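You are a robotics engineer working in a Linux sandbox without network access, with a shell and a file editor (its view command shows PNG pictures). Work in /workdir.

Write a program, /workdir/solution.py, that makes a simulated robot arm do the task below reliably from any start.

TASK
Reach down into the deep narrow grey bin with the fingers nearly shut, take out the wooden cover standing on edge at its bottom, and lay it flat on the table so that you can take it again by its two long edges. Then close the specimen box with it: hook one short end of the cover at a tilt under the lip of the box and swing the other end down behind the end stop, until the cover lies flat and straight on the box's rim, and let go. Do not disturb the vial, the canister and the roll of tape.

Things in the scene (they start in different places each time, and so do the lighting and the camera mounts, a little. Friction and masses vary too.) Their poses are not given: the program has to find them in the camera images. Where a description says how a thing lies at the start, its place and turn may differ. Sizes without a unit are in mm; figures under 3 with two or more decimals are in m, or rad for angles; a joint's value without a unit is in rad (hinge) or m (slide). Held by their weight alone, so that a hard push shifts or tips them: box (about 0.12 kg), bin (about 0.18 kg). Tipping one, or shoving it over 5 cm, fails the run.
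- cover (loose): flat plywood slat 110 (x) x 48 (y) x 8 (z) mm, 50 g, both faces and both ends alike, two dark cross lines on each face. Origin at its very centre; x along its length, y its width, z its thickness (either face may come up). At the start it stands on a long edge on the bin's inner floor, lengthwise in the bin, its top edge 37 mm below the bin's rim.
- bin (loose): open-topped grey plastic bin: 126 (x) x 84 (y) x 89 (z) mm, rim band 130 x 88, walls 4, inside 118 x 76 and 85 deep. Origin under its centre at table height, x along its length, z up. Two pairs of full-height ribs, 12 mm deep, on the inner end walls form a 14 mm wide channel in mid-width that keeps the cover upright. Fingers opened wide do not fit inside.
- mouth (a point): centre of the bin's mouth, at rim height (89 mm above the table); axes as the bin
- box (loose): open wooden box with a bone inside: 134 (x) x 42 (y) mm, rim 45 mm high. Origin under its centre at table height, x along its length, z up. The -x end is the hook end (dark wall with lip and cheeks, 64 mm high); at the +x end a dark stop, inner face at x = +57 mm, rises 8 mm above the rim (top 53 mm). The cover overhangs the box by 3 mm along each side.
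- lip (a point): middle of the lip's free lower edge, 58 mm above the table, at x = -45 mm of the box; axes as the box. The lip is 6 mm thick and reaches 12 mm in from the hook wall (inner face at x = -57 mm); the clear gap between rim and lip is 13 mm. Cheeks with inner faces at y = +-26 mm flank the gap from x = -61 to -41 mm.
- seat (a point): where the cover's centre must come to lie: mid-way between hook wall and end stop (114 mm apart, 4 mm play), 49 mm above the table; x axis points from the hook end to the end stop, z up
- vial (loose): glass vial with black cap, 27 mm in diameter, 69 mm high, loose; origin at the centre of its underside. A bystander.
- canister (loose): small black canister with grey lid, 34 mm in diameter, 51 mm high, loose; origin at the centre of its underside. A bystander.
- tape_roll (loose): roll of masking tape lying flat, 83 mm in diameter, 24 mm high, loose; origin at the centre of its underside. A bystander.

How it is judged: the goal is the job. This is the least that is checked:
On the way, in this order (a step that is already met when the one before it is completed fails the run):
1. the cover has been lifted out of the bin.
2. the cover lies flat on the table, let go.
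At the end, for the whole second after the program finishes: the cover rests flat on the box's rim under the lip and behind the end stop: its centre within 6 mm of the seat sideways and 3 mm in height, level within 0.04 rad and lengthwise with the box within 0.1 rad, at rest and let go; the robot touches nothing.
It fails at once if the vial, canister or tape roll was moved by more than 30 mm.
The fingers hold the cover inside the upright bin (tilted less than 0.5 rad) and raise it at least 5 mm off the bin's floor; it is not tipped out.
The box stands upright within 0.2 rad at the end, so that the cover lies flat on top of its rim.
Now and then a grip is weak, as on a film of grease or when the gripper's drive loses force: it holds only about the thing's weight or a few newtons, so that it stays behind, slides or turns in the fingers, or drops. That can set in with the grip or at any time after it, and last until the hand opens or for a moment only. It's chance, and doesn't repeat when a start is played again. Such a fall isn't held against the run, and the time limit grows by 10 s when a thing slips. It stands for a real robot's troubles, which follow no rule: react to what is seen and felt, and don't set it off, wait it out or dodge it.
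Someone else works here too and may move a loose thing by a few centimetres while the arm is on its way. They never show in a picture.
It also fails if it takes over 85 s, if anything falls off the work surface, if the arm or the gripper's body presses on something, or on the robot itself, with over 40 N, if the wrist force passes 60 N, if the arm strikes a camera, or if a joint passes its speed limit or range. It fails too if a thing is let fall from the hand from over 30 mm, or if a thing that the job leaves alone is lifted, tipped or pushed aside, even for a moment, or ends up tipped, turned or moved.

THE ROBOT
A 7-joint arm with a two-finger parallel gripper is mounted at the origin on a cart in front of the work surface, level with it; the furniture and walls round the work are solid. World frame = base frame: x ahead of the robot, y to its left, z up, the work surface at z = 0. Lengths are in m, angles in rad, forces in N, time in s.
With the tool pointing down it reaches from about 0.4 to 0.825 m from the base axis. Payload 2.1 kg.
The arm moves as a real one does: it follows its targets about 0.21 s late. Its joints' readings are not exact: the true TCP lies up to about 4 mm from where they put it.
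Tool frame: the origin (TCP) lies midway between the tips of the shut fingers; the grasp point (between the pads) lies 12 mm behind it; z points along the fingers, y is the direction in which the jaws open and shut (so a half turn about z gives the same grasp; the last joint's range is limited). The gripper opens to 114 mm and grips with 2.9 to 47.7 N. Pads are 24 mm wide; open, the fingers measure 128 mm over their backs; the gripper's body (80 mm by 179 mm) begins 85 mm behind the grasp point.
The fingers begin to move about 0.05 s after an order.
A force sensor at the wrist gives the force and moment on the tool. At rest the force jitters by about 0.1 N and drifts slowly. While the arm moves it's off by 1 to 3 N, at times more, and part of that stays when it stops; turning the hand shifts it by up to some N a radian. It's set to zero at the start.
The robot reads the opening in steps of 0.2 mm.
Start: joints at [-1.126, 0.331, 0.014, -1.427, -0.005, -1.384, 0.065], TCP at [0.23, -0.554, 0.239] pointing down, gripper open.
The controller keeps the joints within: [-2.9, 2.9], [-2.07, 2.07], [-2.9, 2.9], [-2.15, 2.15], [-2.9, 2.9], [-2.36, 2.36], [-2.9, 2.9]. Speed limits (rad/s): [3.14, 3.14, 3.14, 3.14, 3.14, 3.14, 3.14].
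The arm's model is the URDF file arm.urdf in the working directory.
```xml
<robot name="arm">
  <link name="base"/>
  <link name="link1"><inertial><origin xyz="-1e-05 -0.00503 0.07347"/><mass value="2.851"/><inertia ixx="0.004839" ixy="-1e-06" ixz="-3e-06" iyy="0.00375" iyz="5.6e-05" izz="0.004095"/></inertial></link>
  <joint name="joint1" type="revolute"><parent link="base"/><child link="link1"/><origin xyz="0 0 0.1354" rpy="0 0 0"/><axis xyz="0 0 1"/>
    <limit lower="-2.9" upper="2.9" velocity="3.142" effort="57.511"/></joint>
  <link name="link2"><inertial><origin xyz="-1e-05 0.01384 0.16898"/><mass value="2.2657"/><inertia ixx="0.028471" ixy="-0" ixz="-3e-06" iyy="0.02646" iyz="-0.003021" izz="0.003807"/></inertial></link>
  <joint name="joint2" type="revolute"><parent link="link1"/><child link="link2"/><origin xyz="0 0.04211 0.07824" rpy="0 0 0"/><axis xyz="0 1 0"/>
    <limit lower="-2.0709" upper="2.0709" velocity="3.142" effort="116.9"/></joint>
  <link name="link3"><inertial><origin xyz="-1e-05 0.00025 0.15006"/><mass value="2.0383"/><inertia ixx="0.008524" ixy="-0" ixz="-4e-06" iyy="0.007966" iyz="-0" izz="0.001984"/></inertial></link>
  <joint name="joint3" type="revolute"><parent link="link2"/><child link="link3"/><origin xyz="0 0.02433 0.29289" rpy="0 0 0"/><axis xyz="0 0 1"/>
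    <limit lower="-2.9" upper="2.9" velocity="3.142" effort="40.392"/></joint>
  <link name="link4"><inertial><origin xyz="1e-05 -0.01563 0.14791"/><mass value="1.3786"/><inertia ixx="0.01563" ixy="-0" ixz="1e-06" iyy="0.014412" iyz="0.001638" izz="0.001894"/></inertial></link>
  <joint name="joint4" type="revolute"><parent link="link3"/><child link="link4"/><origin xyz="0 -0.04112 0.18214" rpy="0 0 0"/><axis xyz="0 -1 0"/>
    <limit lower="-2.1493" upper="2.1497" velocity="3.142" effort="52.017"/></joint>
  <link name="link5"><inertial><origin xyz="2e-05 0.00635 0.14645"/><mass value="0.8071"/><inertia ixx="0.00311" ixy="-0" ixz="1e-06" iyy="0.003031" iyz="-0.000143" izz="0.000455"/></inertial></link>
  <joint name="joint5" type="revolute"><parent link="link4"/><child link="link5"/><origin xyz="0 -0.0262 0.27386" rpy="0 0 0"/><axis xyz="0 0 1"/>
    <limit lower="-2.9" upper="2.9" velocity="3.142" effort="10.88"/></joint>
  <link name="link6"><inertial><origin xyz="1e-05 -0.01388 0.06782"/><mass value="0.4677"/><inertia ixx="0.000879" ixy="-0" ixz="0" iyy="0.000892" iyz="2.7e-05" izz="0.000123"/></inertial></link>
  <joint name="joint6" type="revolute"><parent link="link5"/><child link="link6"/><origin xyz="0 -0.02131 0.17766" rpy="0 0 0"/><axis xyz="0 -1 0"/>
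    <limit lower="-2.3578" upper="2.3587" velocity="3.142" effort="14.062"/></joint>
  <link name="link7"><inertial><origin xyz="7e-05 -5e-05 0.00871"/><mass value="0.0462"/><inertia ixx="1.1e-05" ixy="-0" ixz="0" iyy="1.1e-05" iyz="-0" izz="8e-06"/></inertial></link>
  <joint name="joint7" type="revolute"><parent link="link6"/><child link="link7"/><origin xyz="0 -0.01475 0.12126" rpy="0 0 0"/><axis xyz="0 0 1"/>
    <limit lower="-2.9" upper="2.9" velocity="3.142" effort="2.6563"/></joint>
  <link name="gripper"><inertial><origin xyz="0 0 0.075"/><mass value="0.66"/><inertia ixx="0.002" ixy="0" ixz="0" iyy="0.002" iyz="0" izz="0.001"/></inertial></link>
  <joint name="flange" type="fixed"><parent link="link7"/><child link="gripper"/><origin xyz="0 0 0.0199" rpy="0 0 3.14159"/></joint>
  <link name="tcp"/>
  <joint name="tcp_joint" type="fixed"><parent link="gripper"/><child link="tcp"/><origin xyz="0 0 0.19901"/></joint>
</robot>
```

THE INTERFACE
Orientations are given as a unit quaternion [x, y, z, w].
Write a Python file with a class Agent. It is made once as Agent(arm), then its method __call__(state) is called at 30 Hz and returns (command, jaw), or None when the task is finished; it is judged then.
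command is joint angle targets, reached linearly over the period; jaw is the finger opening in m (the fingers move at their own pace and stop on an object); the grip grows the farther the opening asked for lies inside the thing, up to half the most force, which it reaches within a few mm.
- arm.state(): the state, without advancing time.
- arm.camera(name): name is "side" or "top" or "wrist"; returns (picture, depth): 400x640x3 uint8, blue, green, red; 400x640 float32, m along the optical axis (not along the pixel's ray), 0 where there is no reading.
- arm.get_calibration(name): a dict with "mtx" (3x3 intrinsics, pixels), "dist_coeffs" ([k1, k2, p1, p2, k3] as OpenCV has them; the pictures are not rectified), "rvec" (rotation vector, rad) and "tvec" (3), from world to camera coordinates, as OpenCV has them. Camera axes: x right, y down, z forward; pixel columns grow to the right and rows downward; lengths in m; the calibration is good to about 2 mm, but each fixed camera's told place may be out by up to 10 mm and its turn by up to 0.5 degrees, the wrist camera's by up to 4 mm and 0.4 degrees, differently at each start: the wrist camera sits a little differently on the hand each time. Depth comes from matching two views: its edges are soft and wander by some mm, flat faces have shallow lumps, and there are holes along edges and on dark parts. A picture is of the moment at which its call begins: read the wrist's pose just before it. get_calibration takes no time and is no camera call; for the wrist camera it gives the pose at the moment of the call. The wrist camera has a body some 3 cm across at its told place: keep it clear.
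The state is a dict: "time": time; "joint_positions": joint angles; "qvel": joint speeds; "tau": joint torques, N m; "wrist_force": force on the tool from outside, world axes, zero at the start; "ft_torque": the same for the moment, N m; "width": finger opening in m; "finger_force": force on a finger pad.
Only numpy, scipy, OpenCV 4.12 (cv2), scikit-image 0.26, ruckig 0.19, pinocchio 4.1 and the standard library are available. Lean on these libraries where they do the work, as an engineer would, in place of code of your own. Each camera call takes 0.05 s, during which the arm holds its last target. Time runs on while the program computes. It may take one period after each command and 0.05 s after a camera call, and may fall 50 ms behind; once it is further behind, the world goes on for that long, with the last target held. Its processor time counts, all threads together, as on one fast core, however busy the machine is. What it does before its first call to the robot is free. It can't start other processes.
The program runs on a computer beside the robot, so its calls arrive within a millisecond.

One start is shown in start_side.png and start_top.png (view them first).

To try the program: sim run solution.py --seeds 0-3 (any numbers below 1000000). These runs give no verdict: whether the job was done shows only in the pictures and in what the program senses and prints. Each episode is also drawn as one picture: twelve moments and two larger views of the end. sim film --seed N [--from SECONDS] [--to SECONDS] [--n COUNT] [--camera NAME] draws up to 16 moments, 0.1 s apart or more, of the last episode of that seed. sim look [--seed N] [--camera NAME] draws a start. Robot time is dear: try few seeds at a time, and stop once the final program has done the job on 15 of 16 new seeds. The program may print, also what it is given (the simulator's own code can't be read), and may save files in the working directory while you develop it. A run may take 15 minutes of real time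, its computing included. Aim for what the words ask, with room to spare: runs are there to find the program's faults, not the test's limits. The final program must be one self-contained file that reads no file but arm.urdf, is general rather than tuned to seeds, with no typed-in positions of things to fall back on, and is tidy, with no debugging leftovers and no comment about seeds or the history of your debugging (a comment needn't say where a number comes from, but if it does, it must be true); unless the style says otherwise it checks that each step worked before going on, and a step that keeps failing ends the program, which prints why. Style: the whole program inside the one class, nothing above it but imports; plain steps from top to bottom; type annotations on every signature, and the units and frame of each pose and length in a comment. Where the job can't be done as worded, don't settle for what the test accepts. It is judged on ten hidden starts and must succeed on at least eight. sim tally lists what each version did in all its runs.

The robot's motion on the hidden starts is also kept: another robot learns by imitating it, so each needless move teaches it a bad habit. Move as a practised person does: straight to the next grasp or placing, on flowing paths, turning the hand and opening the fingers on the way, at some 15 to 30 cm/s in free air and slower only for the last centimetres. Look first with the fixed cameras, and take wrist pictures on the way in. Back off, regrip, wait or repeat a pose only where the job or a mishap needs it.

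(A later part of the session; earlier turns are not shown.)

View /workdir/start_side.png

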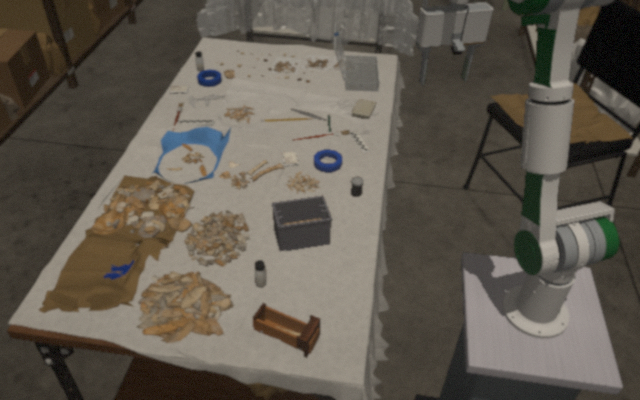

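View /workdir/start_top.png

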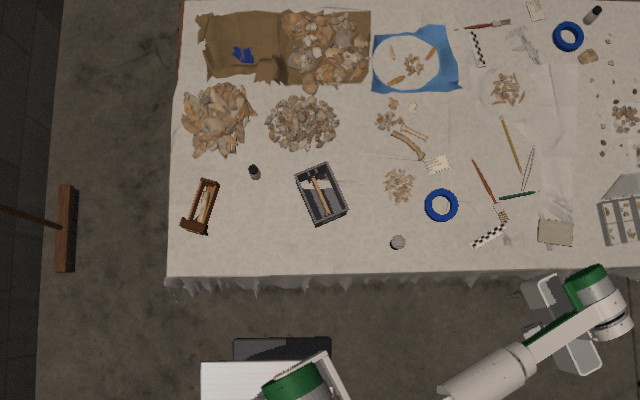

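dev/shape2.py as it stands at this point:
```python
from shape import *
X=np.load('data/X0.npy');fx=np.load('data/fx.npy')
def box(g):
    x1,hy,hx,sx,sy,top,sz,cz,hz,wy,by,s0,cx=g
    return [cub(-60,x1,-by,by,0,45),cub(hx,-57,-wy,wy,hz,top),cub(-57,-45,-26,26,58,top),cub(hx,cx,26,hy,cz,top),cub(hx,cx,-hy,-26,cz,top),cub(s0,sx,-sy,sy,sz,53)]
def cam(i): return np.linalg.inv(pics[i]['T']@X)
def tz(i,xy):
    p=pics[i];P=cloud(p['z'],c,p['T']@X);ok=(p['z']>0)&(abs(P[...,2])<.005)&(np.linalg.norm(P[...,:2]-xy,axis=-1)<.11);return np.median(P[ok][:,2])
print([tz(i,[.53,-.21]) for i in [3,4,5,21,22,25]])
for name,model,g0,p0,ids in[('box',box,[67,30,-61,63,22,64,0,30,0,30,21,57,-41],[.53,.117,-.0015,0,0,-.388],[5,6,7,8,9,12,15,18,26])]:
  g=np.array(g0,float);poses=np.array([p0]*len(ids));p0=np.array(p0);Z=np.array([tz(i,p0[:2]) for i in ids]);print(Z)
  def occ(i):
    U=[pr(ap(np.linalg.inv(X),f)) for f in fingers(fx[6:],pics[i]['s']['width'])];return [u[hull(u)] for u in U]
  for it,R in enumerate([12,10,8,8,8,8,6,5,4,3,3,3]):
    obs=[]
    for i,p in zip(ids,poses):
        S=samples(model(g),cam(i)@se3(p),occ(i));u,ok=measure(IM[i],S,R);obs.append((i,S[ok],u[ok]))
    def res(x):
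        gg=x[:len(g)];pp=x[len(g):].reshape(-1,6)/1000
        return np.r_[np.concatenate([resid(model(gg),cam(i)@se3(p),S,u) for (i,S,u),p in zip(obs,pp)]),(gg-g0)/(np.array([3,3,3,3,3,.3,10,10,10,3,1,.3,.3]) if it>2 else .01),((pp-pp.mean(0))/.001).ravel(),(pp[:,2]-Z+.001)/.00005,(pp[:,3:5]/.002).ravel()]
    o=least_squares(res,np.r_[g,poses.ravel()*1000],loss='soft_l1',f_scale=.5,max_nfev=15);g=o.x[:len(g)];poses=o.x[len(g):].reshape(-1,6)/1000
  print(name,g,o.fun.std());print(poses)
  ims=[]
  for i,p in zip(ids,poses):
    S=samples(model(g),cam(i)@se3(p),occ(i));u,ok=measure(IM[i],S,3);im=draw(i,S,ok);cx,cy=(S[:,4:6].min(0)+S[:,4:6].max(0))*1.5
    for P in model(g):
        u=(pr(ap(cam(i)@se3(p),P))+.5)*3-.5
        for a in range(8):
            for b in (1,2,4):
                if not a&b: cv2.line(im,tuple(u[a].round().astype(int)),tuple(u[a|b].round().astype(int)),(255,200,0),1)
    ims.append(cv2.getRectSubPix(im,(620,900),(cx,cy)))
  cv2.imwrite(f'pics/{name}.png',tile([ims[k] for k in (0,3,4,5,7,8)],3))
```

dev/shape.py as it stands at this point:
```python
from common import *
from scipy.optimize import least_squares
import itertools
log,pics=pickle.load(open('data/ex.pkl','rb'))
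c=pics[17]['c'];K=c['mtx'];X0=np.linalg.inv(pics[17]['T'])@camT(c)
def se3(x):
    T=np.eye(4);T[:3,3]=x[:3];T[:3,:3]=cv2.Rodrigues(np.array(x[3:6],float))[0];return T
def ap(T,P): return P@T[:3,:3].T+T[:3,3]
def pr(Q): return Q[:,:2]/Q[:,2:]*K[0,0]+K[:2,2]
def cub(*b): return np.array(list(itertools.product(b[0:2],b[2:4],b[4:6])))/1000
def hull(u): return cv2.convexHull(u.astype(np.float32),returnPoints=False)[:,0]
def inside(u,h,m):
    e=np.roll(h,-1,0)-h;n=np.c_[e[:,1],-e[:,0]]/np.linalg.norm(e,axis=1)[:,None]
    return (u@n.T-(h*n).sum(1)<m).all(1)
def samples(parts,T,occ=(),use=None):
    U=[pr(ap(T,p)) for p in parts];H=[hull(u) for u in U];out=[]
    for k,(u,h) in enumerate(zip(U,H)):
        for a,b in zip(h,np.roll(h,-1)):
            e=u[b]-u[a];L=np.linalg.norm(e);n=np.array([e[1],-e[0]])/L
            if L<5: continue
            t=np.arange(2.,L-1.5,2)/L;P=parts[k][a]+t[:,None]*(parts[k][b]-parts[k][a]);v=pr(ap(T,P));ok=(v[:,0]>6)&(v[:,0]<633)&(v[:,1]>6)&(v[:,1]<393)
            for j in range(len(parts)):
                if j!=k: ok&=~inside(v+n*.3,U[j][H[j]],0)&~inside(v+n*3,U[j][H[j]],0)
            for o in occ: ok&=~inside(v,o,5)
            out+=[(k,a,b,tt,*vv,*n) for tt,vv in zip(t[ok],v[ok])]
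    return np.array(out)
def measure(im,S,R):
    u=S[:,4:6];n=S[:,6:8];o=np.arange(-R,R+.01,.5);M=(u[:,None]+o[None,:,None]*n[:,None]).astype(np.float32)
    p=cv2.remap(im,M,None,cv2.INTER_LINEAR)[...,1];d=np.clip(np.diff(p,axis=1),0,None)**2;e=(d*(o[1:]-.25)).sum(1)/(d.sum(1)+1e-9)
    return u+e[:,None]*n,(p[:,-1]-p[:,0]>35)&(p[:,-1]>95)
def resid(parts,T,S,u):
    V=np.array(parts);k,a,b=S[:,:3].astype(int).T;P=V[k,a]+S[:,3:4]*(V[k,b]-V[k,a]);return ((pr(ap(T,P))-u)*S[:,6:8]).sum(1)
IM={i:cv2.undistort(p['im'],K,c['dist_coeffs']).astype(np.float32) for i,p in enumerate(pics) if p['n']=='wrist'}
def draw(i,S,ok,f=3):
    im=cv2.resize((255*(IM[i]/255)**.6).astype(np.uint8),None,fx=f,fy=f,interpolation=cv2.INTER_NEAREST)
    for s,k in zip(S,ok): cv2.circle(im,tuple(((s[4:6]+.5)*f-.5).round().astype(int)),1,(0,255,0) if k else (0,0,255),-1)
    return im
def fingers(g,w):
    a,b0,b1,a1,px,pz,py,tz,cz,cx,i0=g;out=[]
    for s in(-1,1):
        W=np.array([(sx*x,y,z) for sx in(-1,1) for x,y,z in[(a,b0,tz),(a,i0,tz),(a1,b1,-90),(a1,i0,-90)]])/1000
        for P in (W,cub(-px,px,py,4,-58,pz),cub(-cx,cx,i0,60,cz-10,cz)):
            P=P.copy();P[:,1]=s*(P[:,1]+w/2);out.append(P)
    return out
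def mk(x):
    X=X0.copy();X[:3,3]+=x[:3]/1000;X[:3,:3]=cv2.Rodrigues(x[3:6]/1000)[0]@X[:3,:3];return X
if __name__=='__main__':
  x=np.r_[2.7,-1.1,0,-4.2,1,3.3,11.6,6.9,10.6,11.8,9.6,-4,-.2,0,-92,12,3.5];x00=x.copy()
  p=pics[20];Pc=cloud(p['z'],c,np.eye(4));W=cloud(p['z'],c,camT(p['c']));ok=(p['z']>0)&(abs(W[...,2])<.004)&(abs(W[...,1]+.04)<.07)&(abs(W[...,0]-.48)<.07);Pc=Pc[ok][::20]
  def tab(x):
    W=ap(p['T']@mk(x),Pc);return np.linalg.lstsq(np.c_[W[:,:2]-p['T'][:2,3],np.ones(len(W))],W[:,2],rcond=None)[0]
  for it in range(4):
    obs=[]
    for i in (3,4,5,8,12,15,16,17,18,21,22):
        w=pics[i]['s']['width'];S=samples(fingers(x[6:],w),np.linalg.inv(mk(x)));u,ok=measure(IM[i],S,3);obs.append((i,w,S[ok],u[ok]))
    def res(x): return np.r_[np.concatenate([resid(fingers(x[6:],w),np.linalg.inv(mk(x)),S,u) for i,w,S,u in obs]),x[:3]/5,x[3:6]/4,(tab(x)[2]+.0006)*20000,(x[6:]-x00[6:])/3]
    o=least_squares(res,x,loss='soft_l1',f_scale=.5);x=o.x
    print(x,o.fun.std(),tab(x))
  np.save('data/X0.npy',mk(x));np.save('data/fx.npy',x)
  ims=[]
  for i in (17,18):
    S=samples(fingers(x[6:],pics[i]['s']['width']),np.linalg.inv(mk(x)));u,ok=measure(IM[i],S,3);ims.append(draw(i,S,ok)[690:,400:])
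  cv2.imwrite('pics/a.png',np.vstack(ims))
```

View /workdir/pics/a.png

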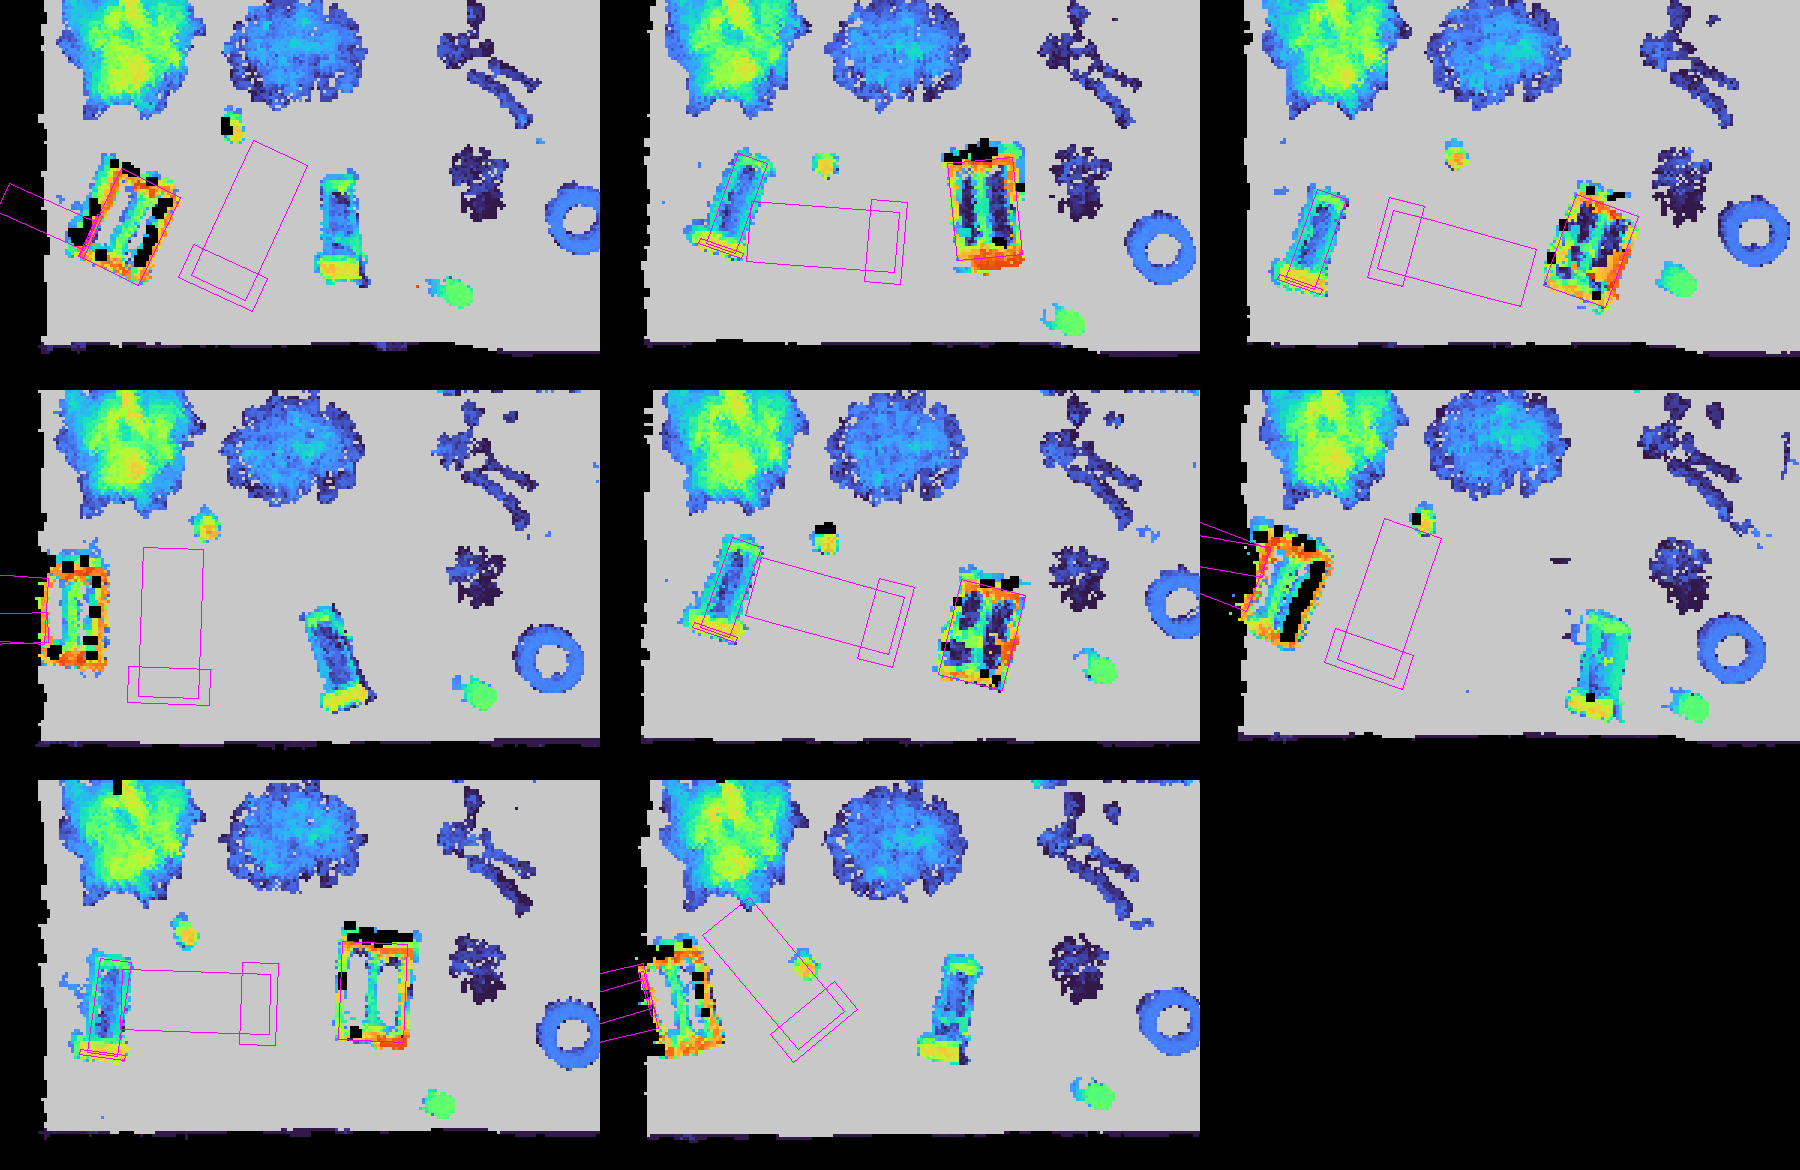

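```bash
cd /workdir; sed -i 's/(tab(x)\[2\]+.0006)\*20000/x[13]*20,(x[4]-2)\/.3/; s/cub(-px,px,py,4,-58,pz),cub(-cx,cx,i0,60,cz-10,cz)/cub(-px,px,py,4,-60,pz),cub(-cx,cx,i0,60,cz-10,cz)/; s/-4,-.2,0,-92,12,3.5/-4,-.2,0,-96.5,12,3.5/' dev/shape.py; python3 dev/shape.py
cat > dev/shape2.py <<'E'
from shape import *
X=np.load('data/X0.npy');fx=np.load('data/fx.npy')
def box(g):
    x1,hy,hx,sx,sy,top,cz,hz,by,s0,cx=g
    return [cub(-60,x1,-by,by,hz,45),cub(hx,-57,-hy,hy,hz,top),cub(-57,-45,-26,26,58,top),cub(hx,cx,26,hy,cz,top),cub(hx,cx,-hy,-26,cz,top),cub(s0,sx,-sy,sy,45,53)]
def binn(g):
    return [cub(-g[4],g[4],-g[5],g[5],g[6],87),cub(-g[2],g[2],-g[3],g[3],g[0],g[1])]
def cam(i): return np.linalg.inv(pics[i]['T']@X)
def tz(i,xy):
    p=pics[i];P=cloud(p['z'],c,p['T']@X);ok=(p['z']>0)&(abs(P[...,2])<.007)&(np.linalg.norm(P[...,:2]-xy,axis=-1)<.11);return np.median(P[ok][:,2])
ims=[]
for name,model,g0,sg,p0,ids in[('bin',binn,[82,89,65,44,63,42,3],[3,.1,.5,.5,.5,.5,3],[.53,-.211,-.0015,0,0,.146],[3,4,5,21,22,25]),('box',box,[67,31,-65,65,21,64,30,3,21,57,-41],[.2,1,1,1,1,.1,10,3,1,.3,.3],[.5325,.117,-.0015,0,0,-.388],[5,6,7,8,9,12,15])]:
  g=np.array(g0,float);poses=np.array([p0]*len(ids));p0=np.array(p0);Z=np.array([tz(i,p0[:2]) for i in ids]);print('cloth',Z*1000)
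  def occ(i):
    U=[pr(ap(np.linalg.inv(X),f)) for f in fingers(fx[6:],pics[i]['s']['width'])];return [u[hull(u)] for u in U]
  for it,R in enumerate([8,8,6,5,4,3,3,3]):
    obs=[]
    for i,p in zip(ids,poses):
        S=samples(model(g),cam(i)@se3(p),occ(i));u,ok=measure(IM[i],S,R);obs.append((i,S[ok],u[ok]))
    def res(x):
        gg=x[:len(g)];pp=x[len(g):].reshape(-1,6)/1000
        return np.r_[np.concatenate([resid(model(gg),cam(i)@se3(p),S,u) for (i,S,u),p in zip(obs,pp)]),(gg-g0)/(np.array(sg) if it>1 else .01),((pp-pp.mean(0))/.001).ravel(),(pp[:,3:5]/.001).ravel()]
    o=least_squares(res,np.r_[g,poses.ravel()*1000],loss='soft_l1',f_scale=.5,max_nfev=15);g=o.x[:len(g)];poses=o.x[len(g):].reshape(-1,6)/1000
  print(name,g,o.fun.std());print(poses)
  for i,p in zip(ids,poses):
    P=ap(np.linalg.inv(se3(p)),cloud(pics[i]['z'],c,pics[i]['T']@X).reshape(-1,3)).reshape(400,640,3)*1000;v=pics[i]['z']>0
    if name=='box':
        k=v&(P[...,0]>-59)&(P[...,0]<-51)&(abs(P[...,1])<24)&(P[...,2]>55)&(P[...,2]<70);print(i,k.sum(),np.percentile(P[k][:,2],[10,50,90]))
        if i in(8,9,12):
            im=col(P[...,2],58,68);im[~v]=0;u=pr(ap(cam(i)@se3(p),np.array([[-.04,0,.06]])))[0];ims.append(cv2.resize(cv2.getRectSubPix(im,(150,150),tuple(u)),None,fx=4,fy=4,interpolation=0))
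    else:
        k=v&(abs(P[...,0])<40)&(abs(P[...,1]-.7)<2)&(P[...,2]>45)&(P[...,2]<60);print(i,k.sum(),np.percentile(P[k][:,2],[10,50,90]))
for i in (4,8,13):
    P=cloud(pics[i]['z'],c,pics[i]['T']@X);ims.append(cv2.resize(col(cv2.medianBlur(np.float32(P[...,2]),5),-.004,.006),(600,600)))
cv2.imwrite('pics/a.png',tile(ims,3))
E
python3 dev/shape2.py
```

View /workdir/pics/a.png

```text
[  2.4607  -1.1595   0.6267  -4.3244   2.0162   2.694   11.8027   6.7238  10.6294  11.6636   9.6321  -3.2536  -0.2925   0.0063 -95.9542  12.6315   2.9486] 0.37105828484371733 [-0.0069  0.0012  0.0003]
[  2.4425  -1.2142   1.3097  -4.6109   2.0046   2.5338  11.9373   6.6525  10.7251  11.533    9.6962  -2.55    -0.2837   0.0456 -95.4935  13.236    2.9018] 0.3720933362707151 [-0.0069  0.0009 -0.0004]
[  2.4742  -1.2557   1.4947  -4.7749   2.0075   2.3771  12.0319   6.6186  10.7975  11.481    9.6377  -2.3763  -0.2868   0.0354 -95.4071  13.3603   2.9314] 0.3611892532294774 [-0.0069  0.0008 -0.0006]
[  2.5147  -1.2839   1.5458  -4.8965   2.0068   2.3069  12.0922   6.6095  10.8194  11.4845   9.6006  -2.3277  -0.2845   0.0357 -95.3708  13.4126   2.9454] 0.3626972169054793 [-0.0069  0.0007 -0.0006]
cloth [-1.4445 -1.2218 -1.1046 -0.989  -0.8507 -0.6564]
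bin [82.2282 88.9992 64.9871 43.9084 62.6798 41.8693  3.4915] 0.2595208838042276
[[ 0.5295 -0.2116 -0.0048 -0.      0.0001  0.1461]
 [ 0.5297 -0.212  -0.0043 -0.      0.0001  0.1465]
 [ 0.5298 -0.2125 -0.0042  0.      0.0001  0.1464]
 [ 0.5296 -0.2118 -0.0041  0.      0.0002  0.1467]
 [ 0.5296 -0.2115 -0.004  -0.0001  0.0001  0.1468]
 [ 0.5295 -0.212  -0.004  -0.      0.0002  0.1465]]
3 403 [51.0426 52.0484 52.9517]
4 433 [51.197  52.0776 53.1575]
5 428 [51.3865 52.3462 53.2819]
21 624 [51.1678 52.1978 53.0149]
22 821 [51.5967 52.3753 53.16  ]
25 739 [51.4213 52.3294 53.2272]
cloth [-1.1988 -0.8511 -0.5314 -0.3039 -0.1412 -0.7263 -0.7342]
box [ 66.8183  30.5152 -64.1079  64.7995  20.6054  64.1576  30.8477   3.4593  20.8217  57.2281 -41.2329] 0.2725297471944815
[[ 0.5323  0.1168 -0.0037 -0.      0.0001 -0.3886]
 [ 0.5325  0.1165 -0.0038  0.0001  0.     -0.3886]
 [ 0.5332  0.1159 -0.0022 -0.0004  0.0001 -0.3884]
 [ 0.5332  0.1162 -0.0028 -0.      0.0001 -0.3882]
 [ 0.5329  0.1166 -0.003  -0.0001  0.0001 -0.3883]
 [ 0.5322  0.117  -0.0034 -0.0001  0.     -0.3885]
 [ 0.5322  0.117  -0.0034 -0.0001  0.     -0.3884]]
5 389 [62.6101 63.402  64.257 ]
6 426 [62.6722 63.5547 64.4932]
7 526 [61.4436 62.257  63.1027]
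8 546 [61.975  62.8458 63.7597]
9 422 [62.4927 63.2362 64.1892]
12 767 [62.8352 63.6643 64.4141]
15 759 [62.7199 63.5596 64.3957]
```

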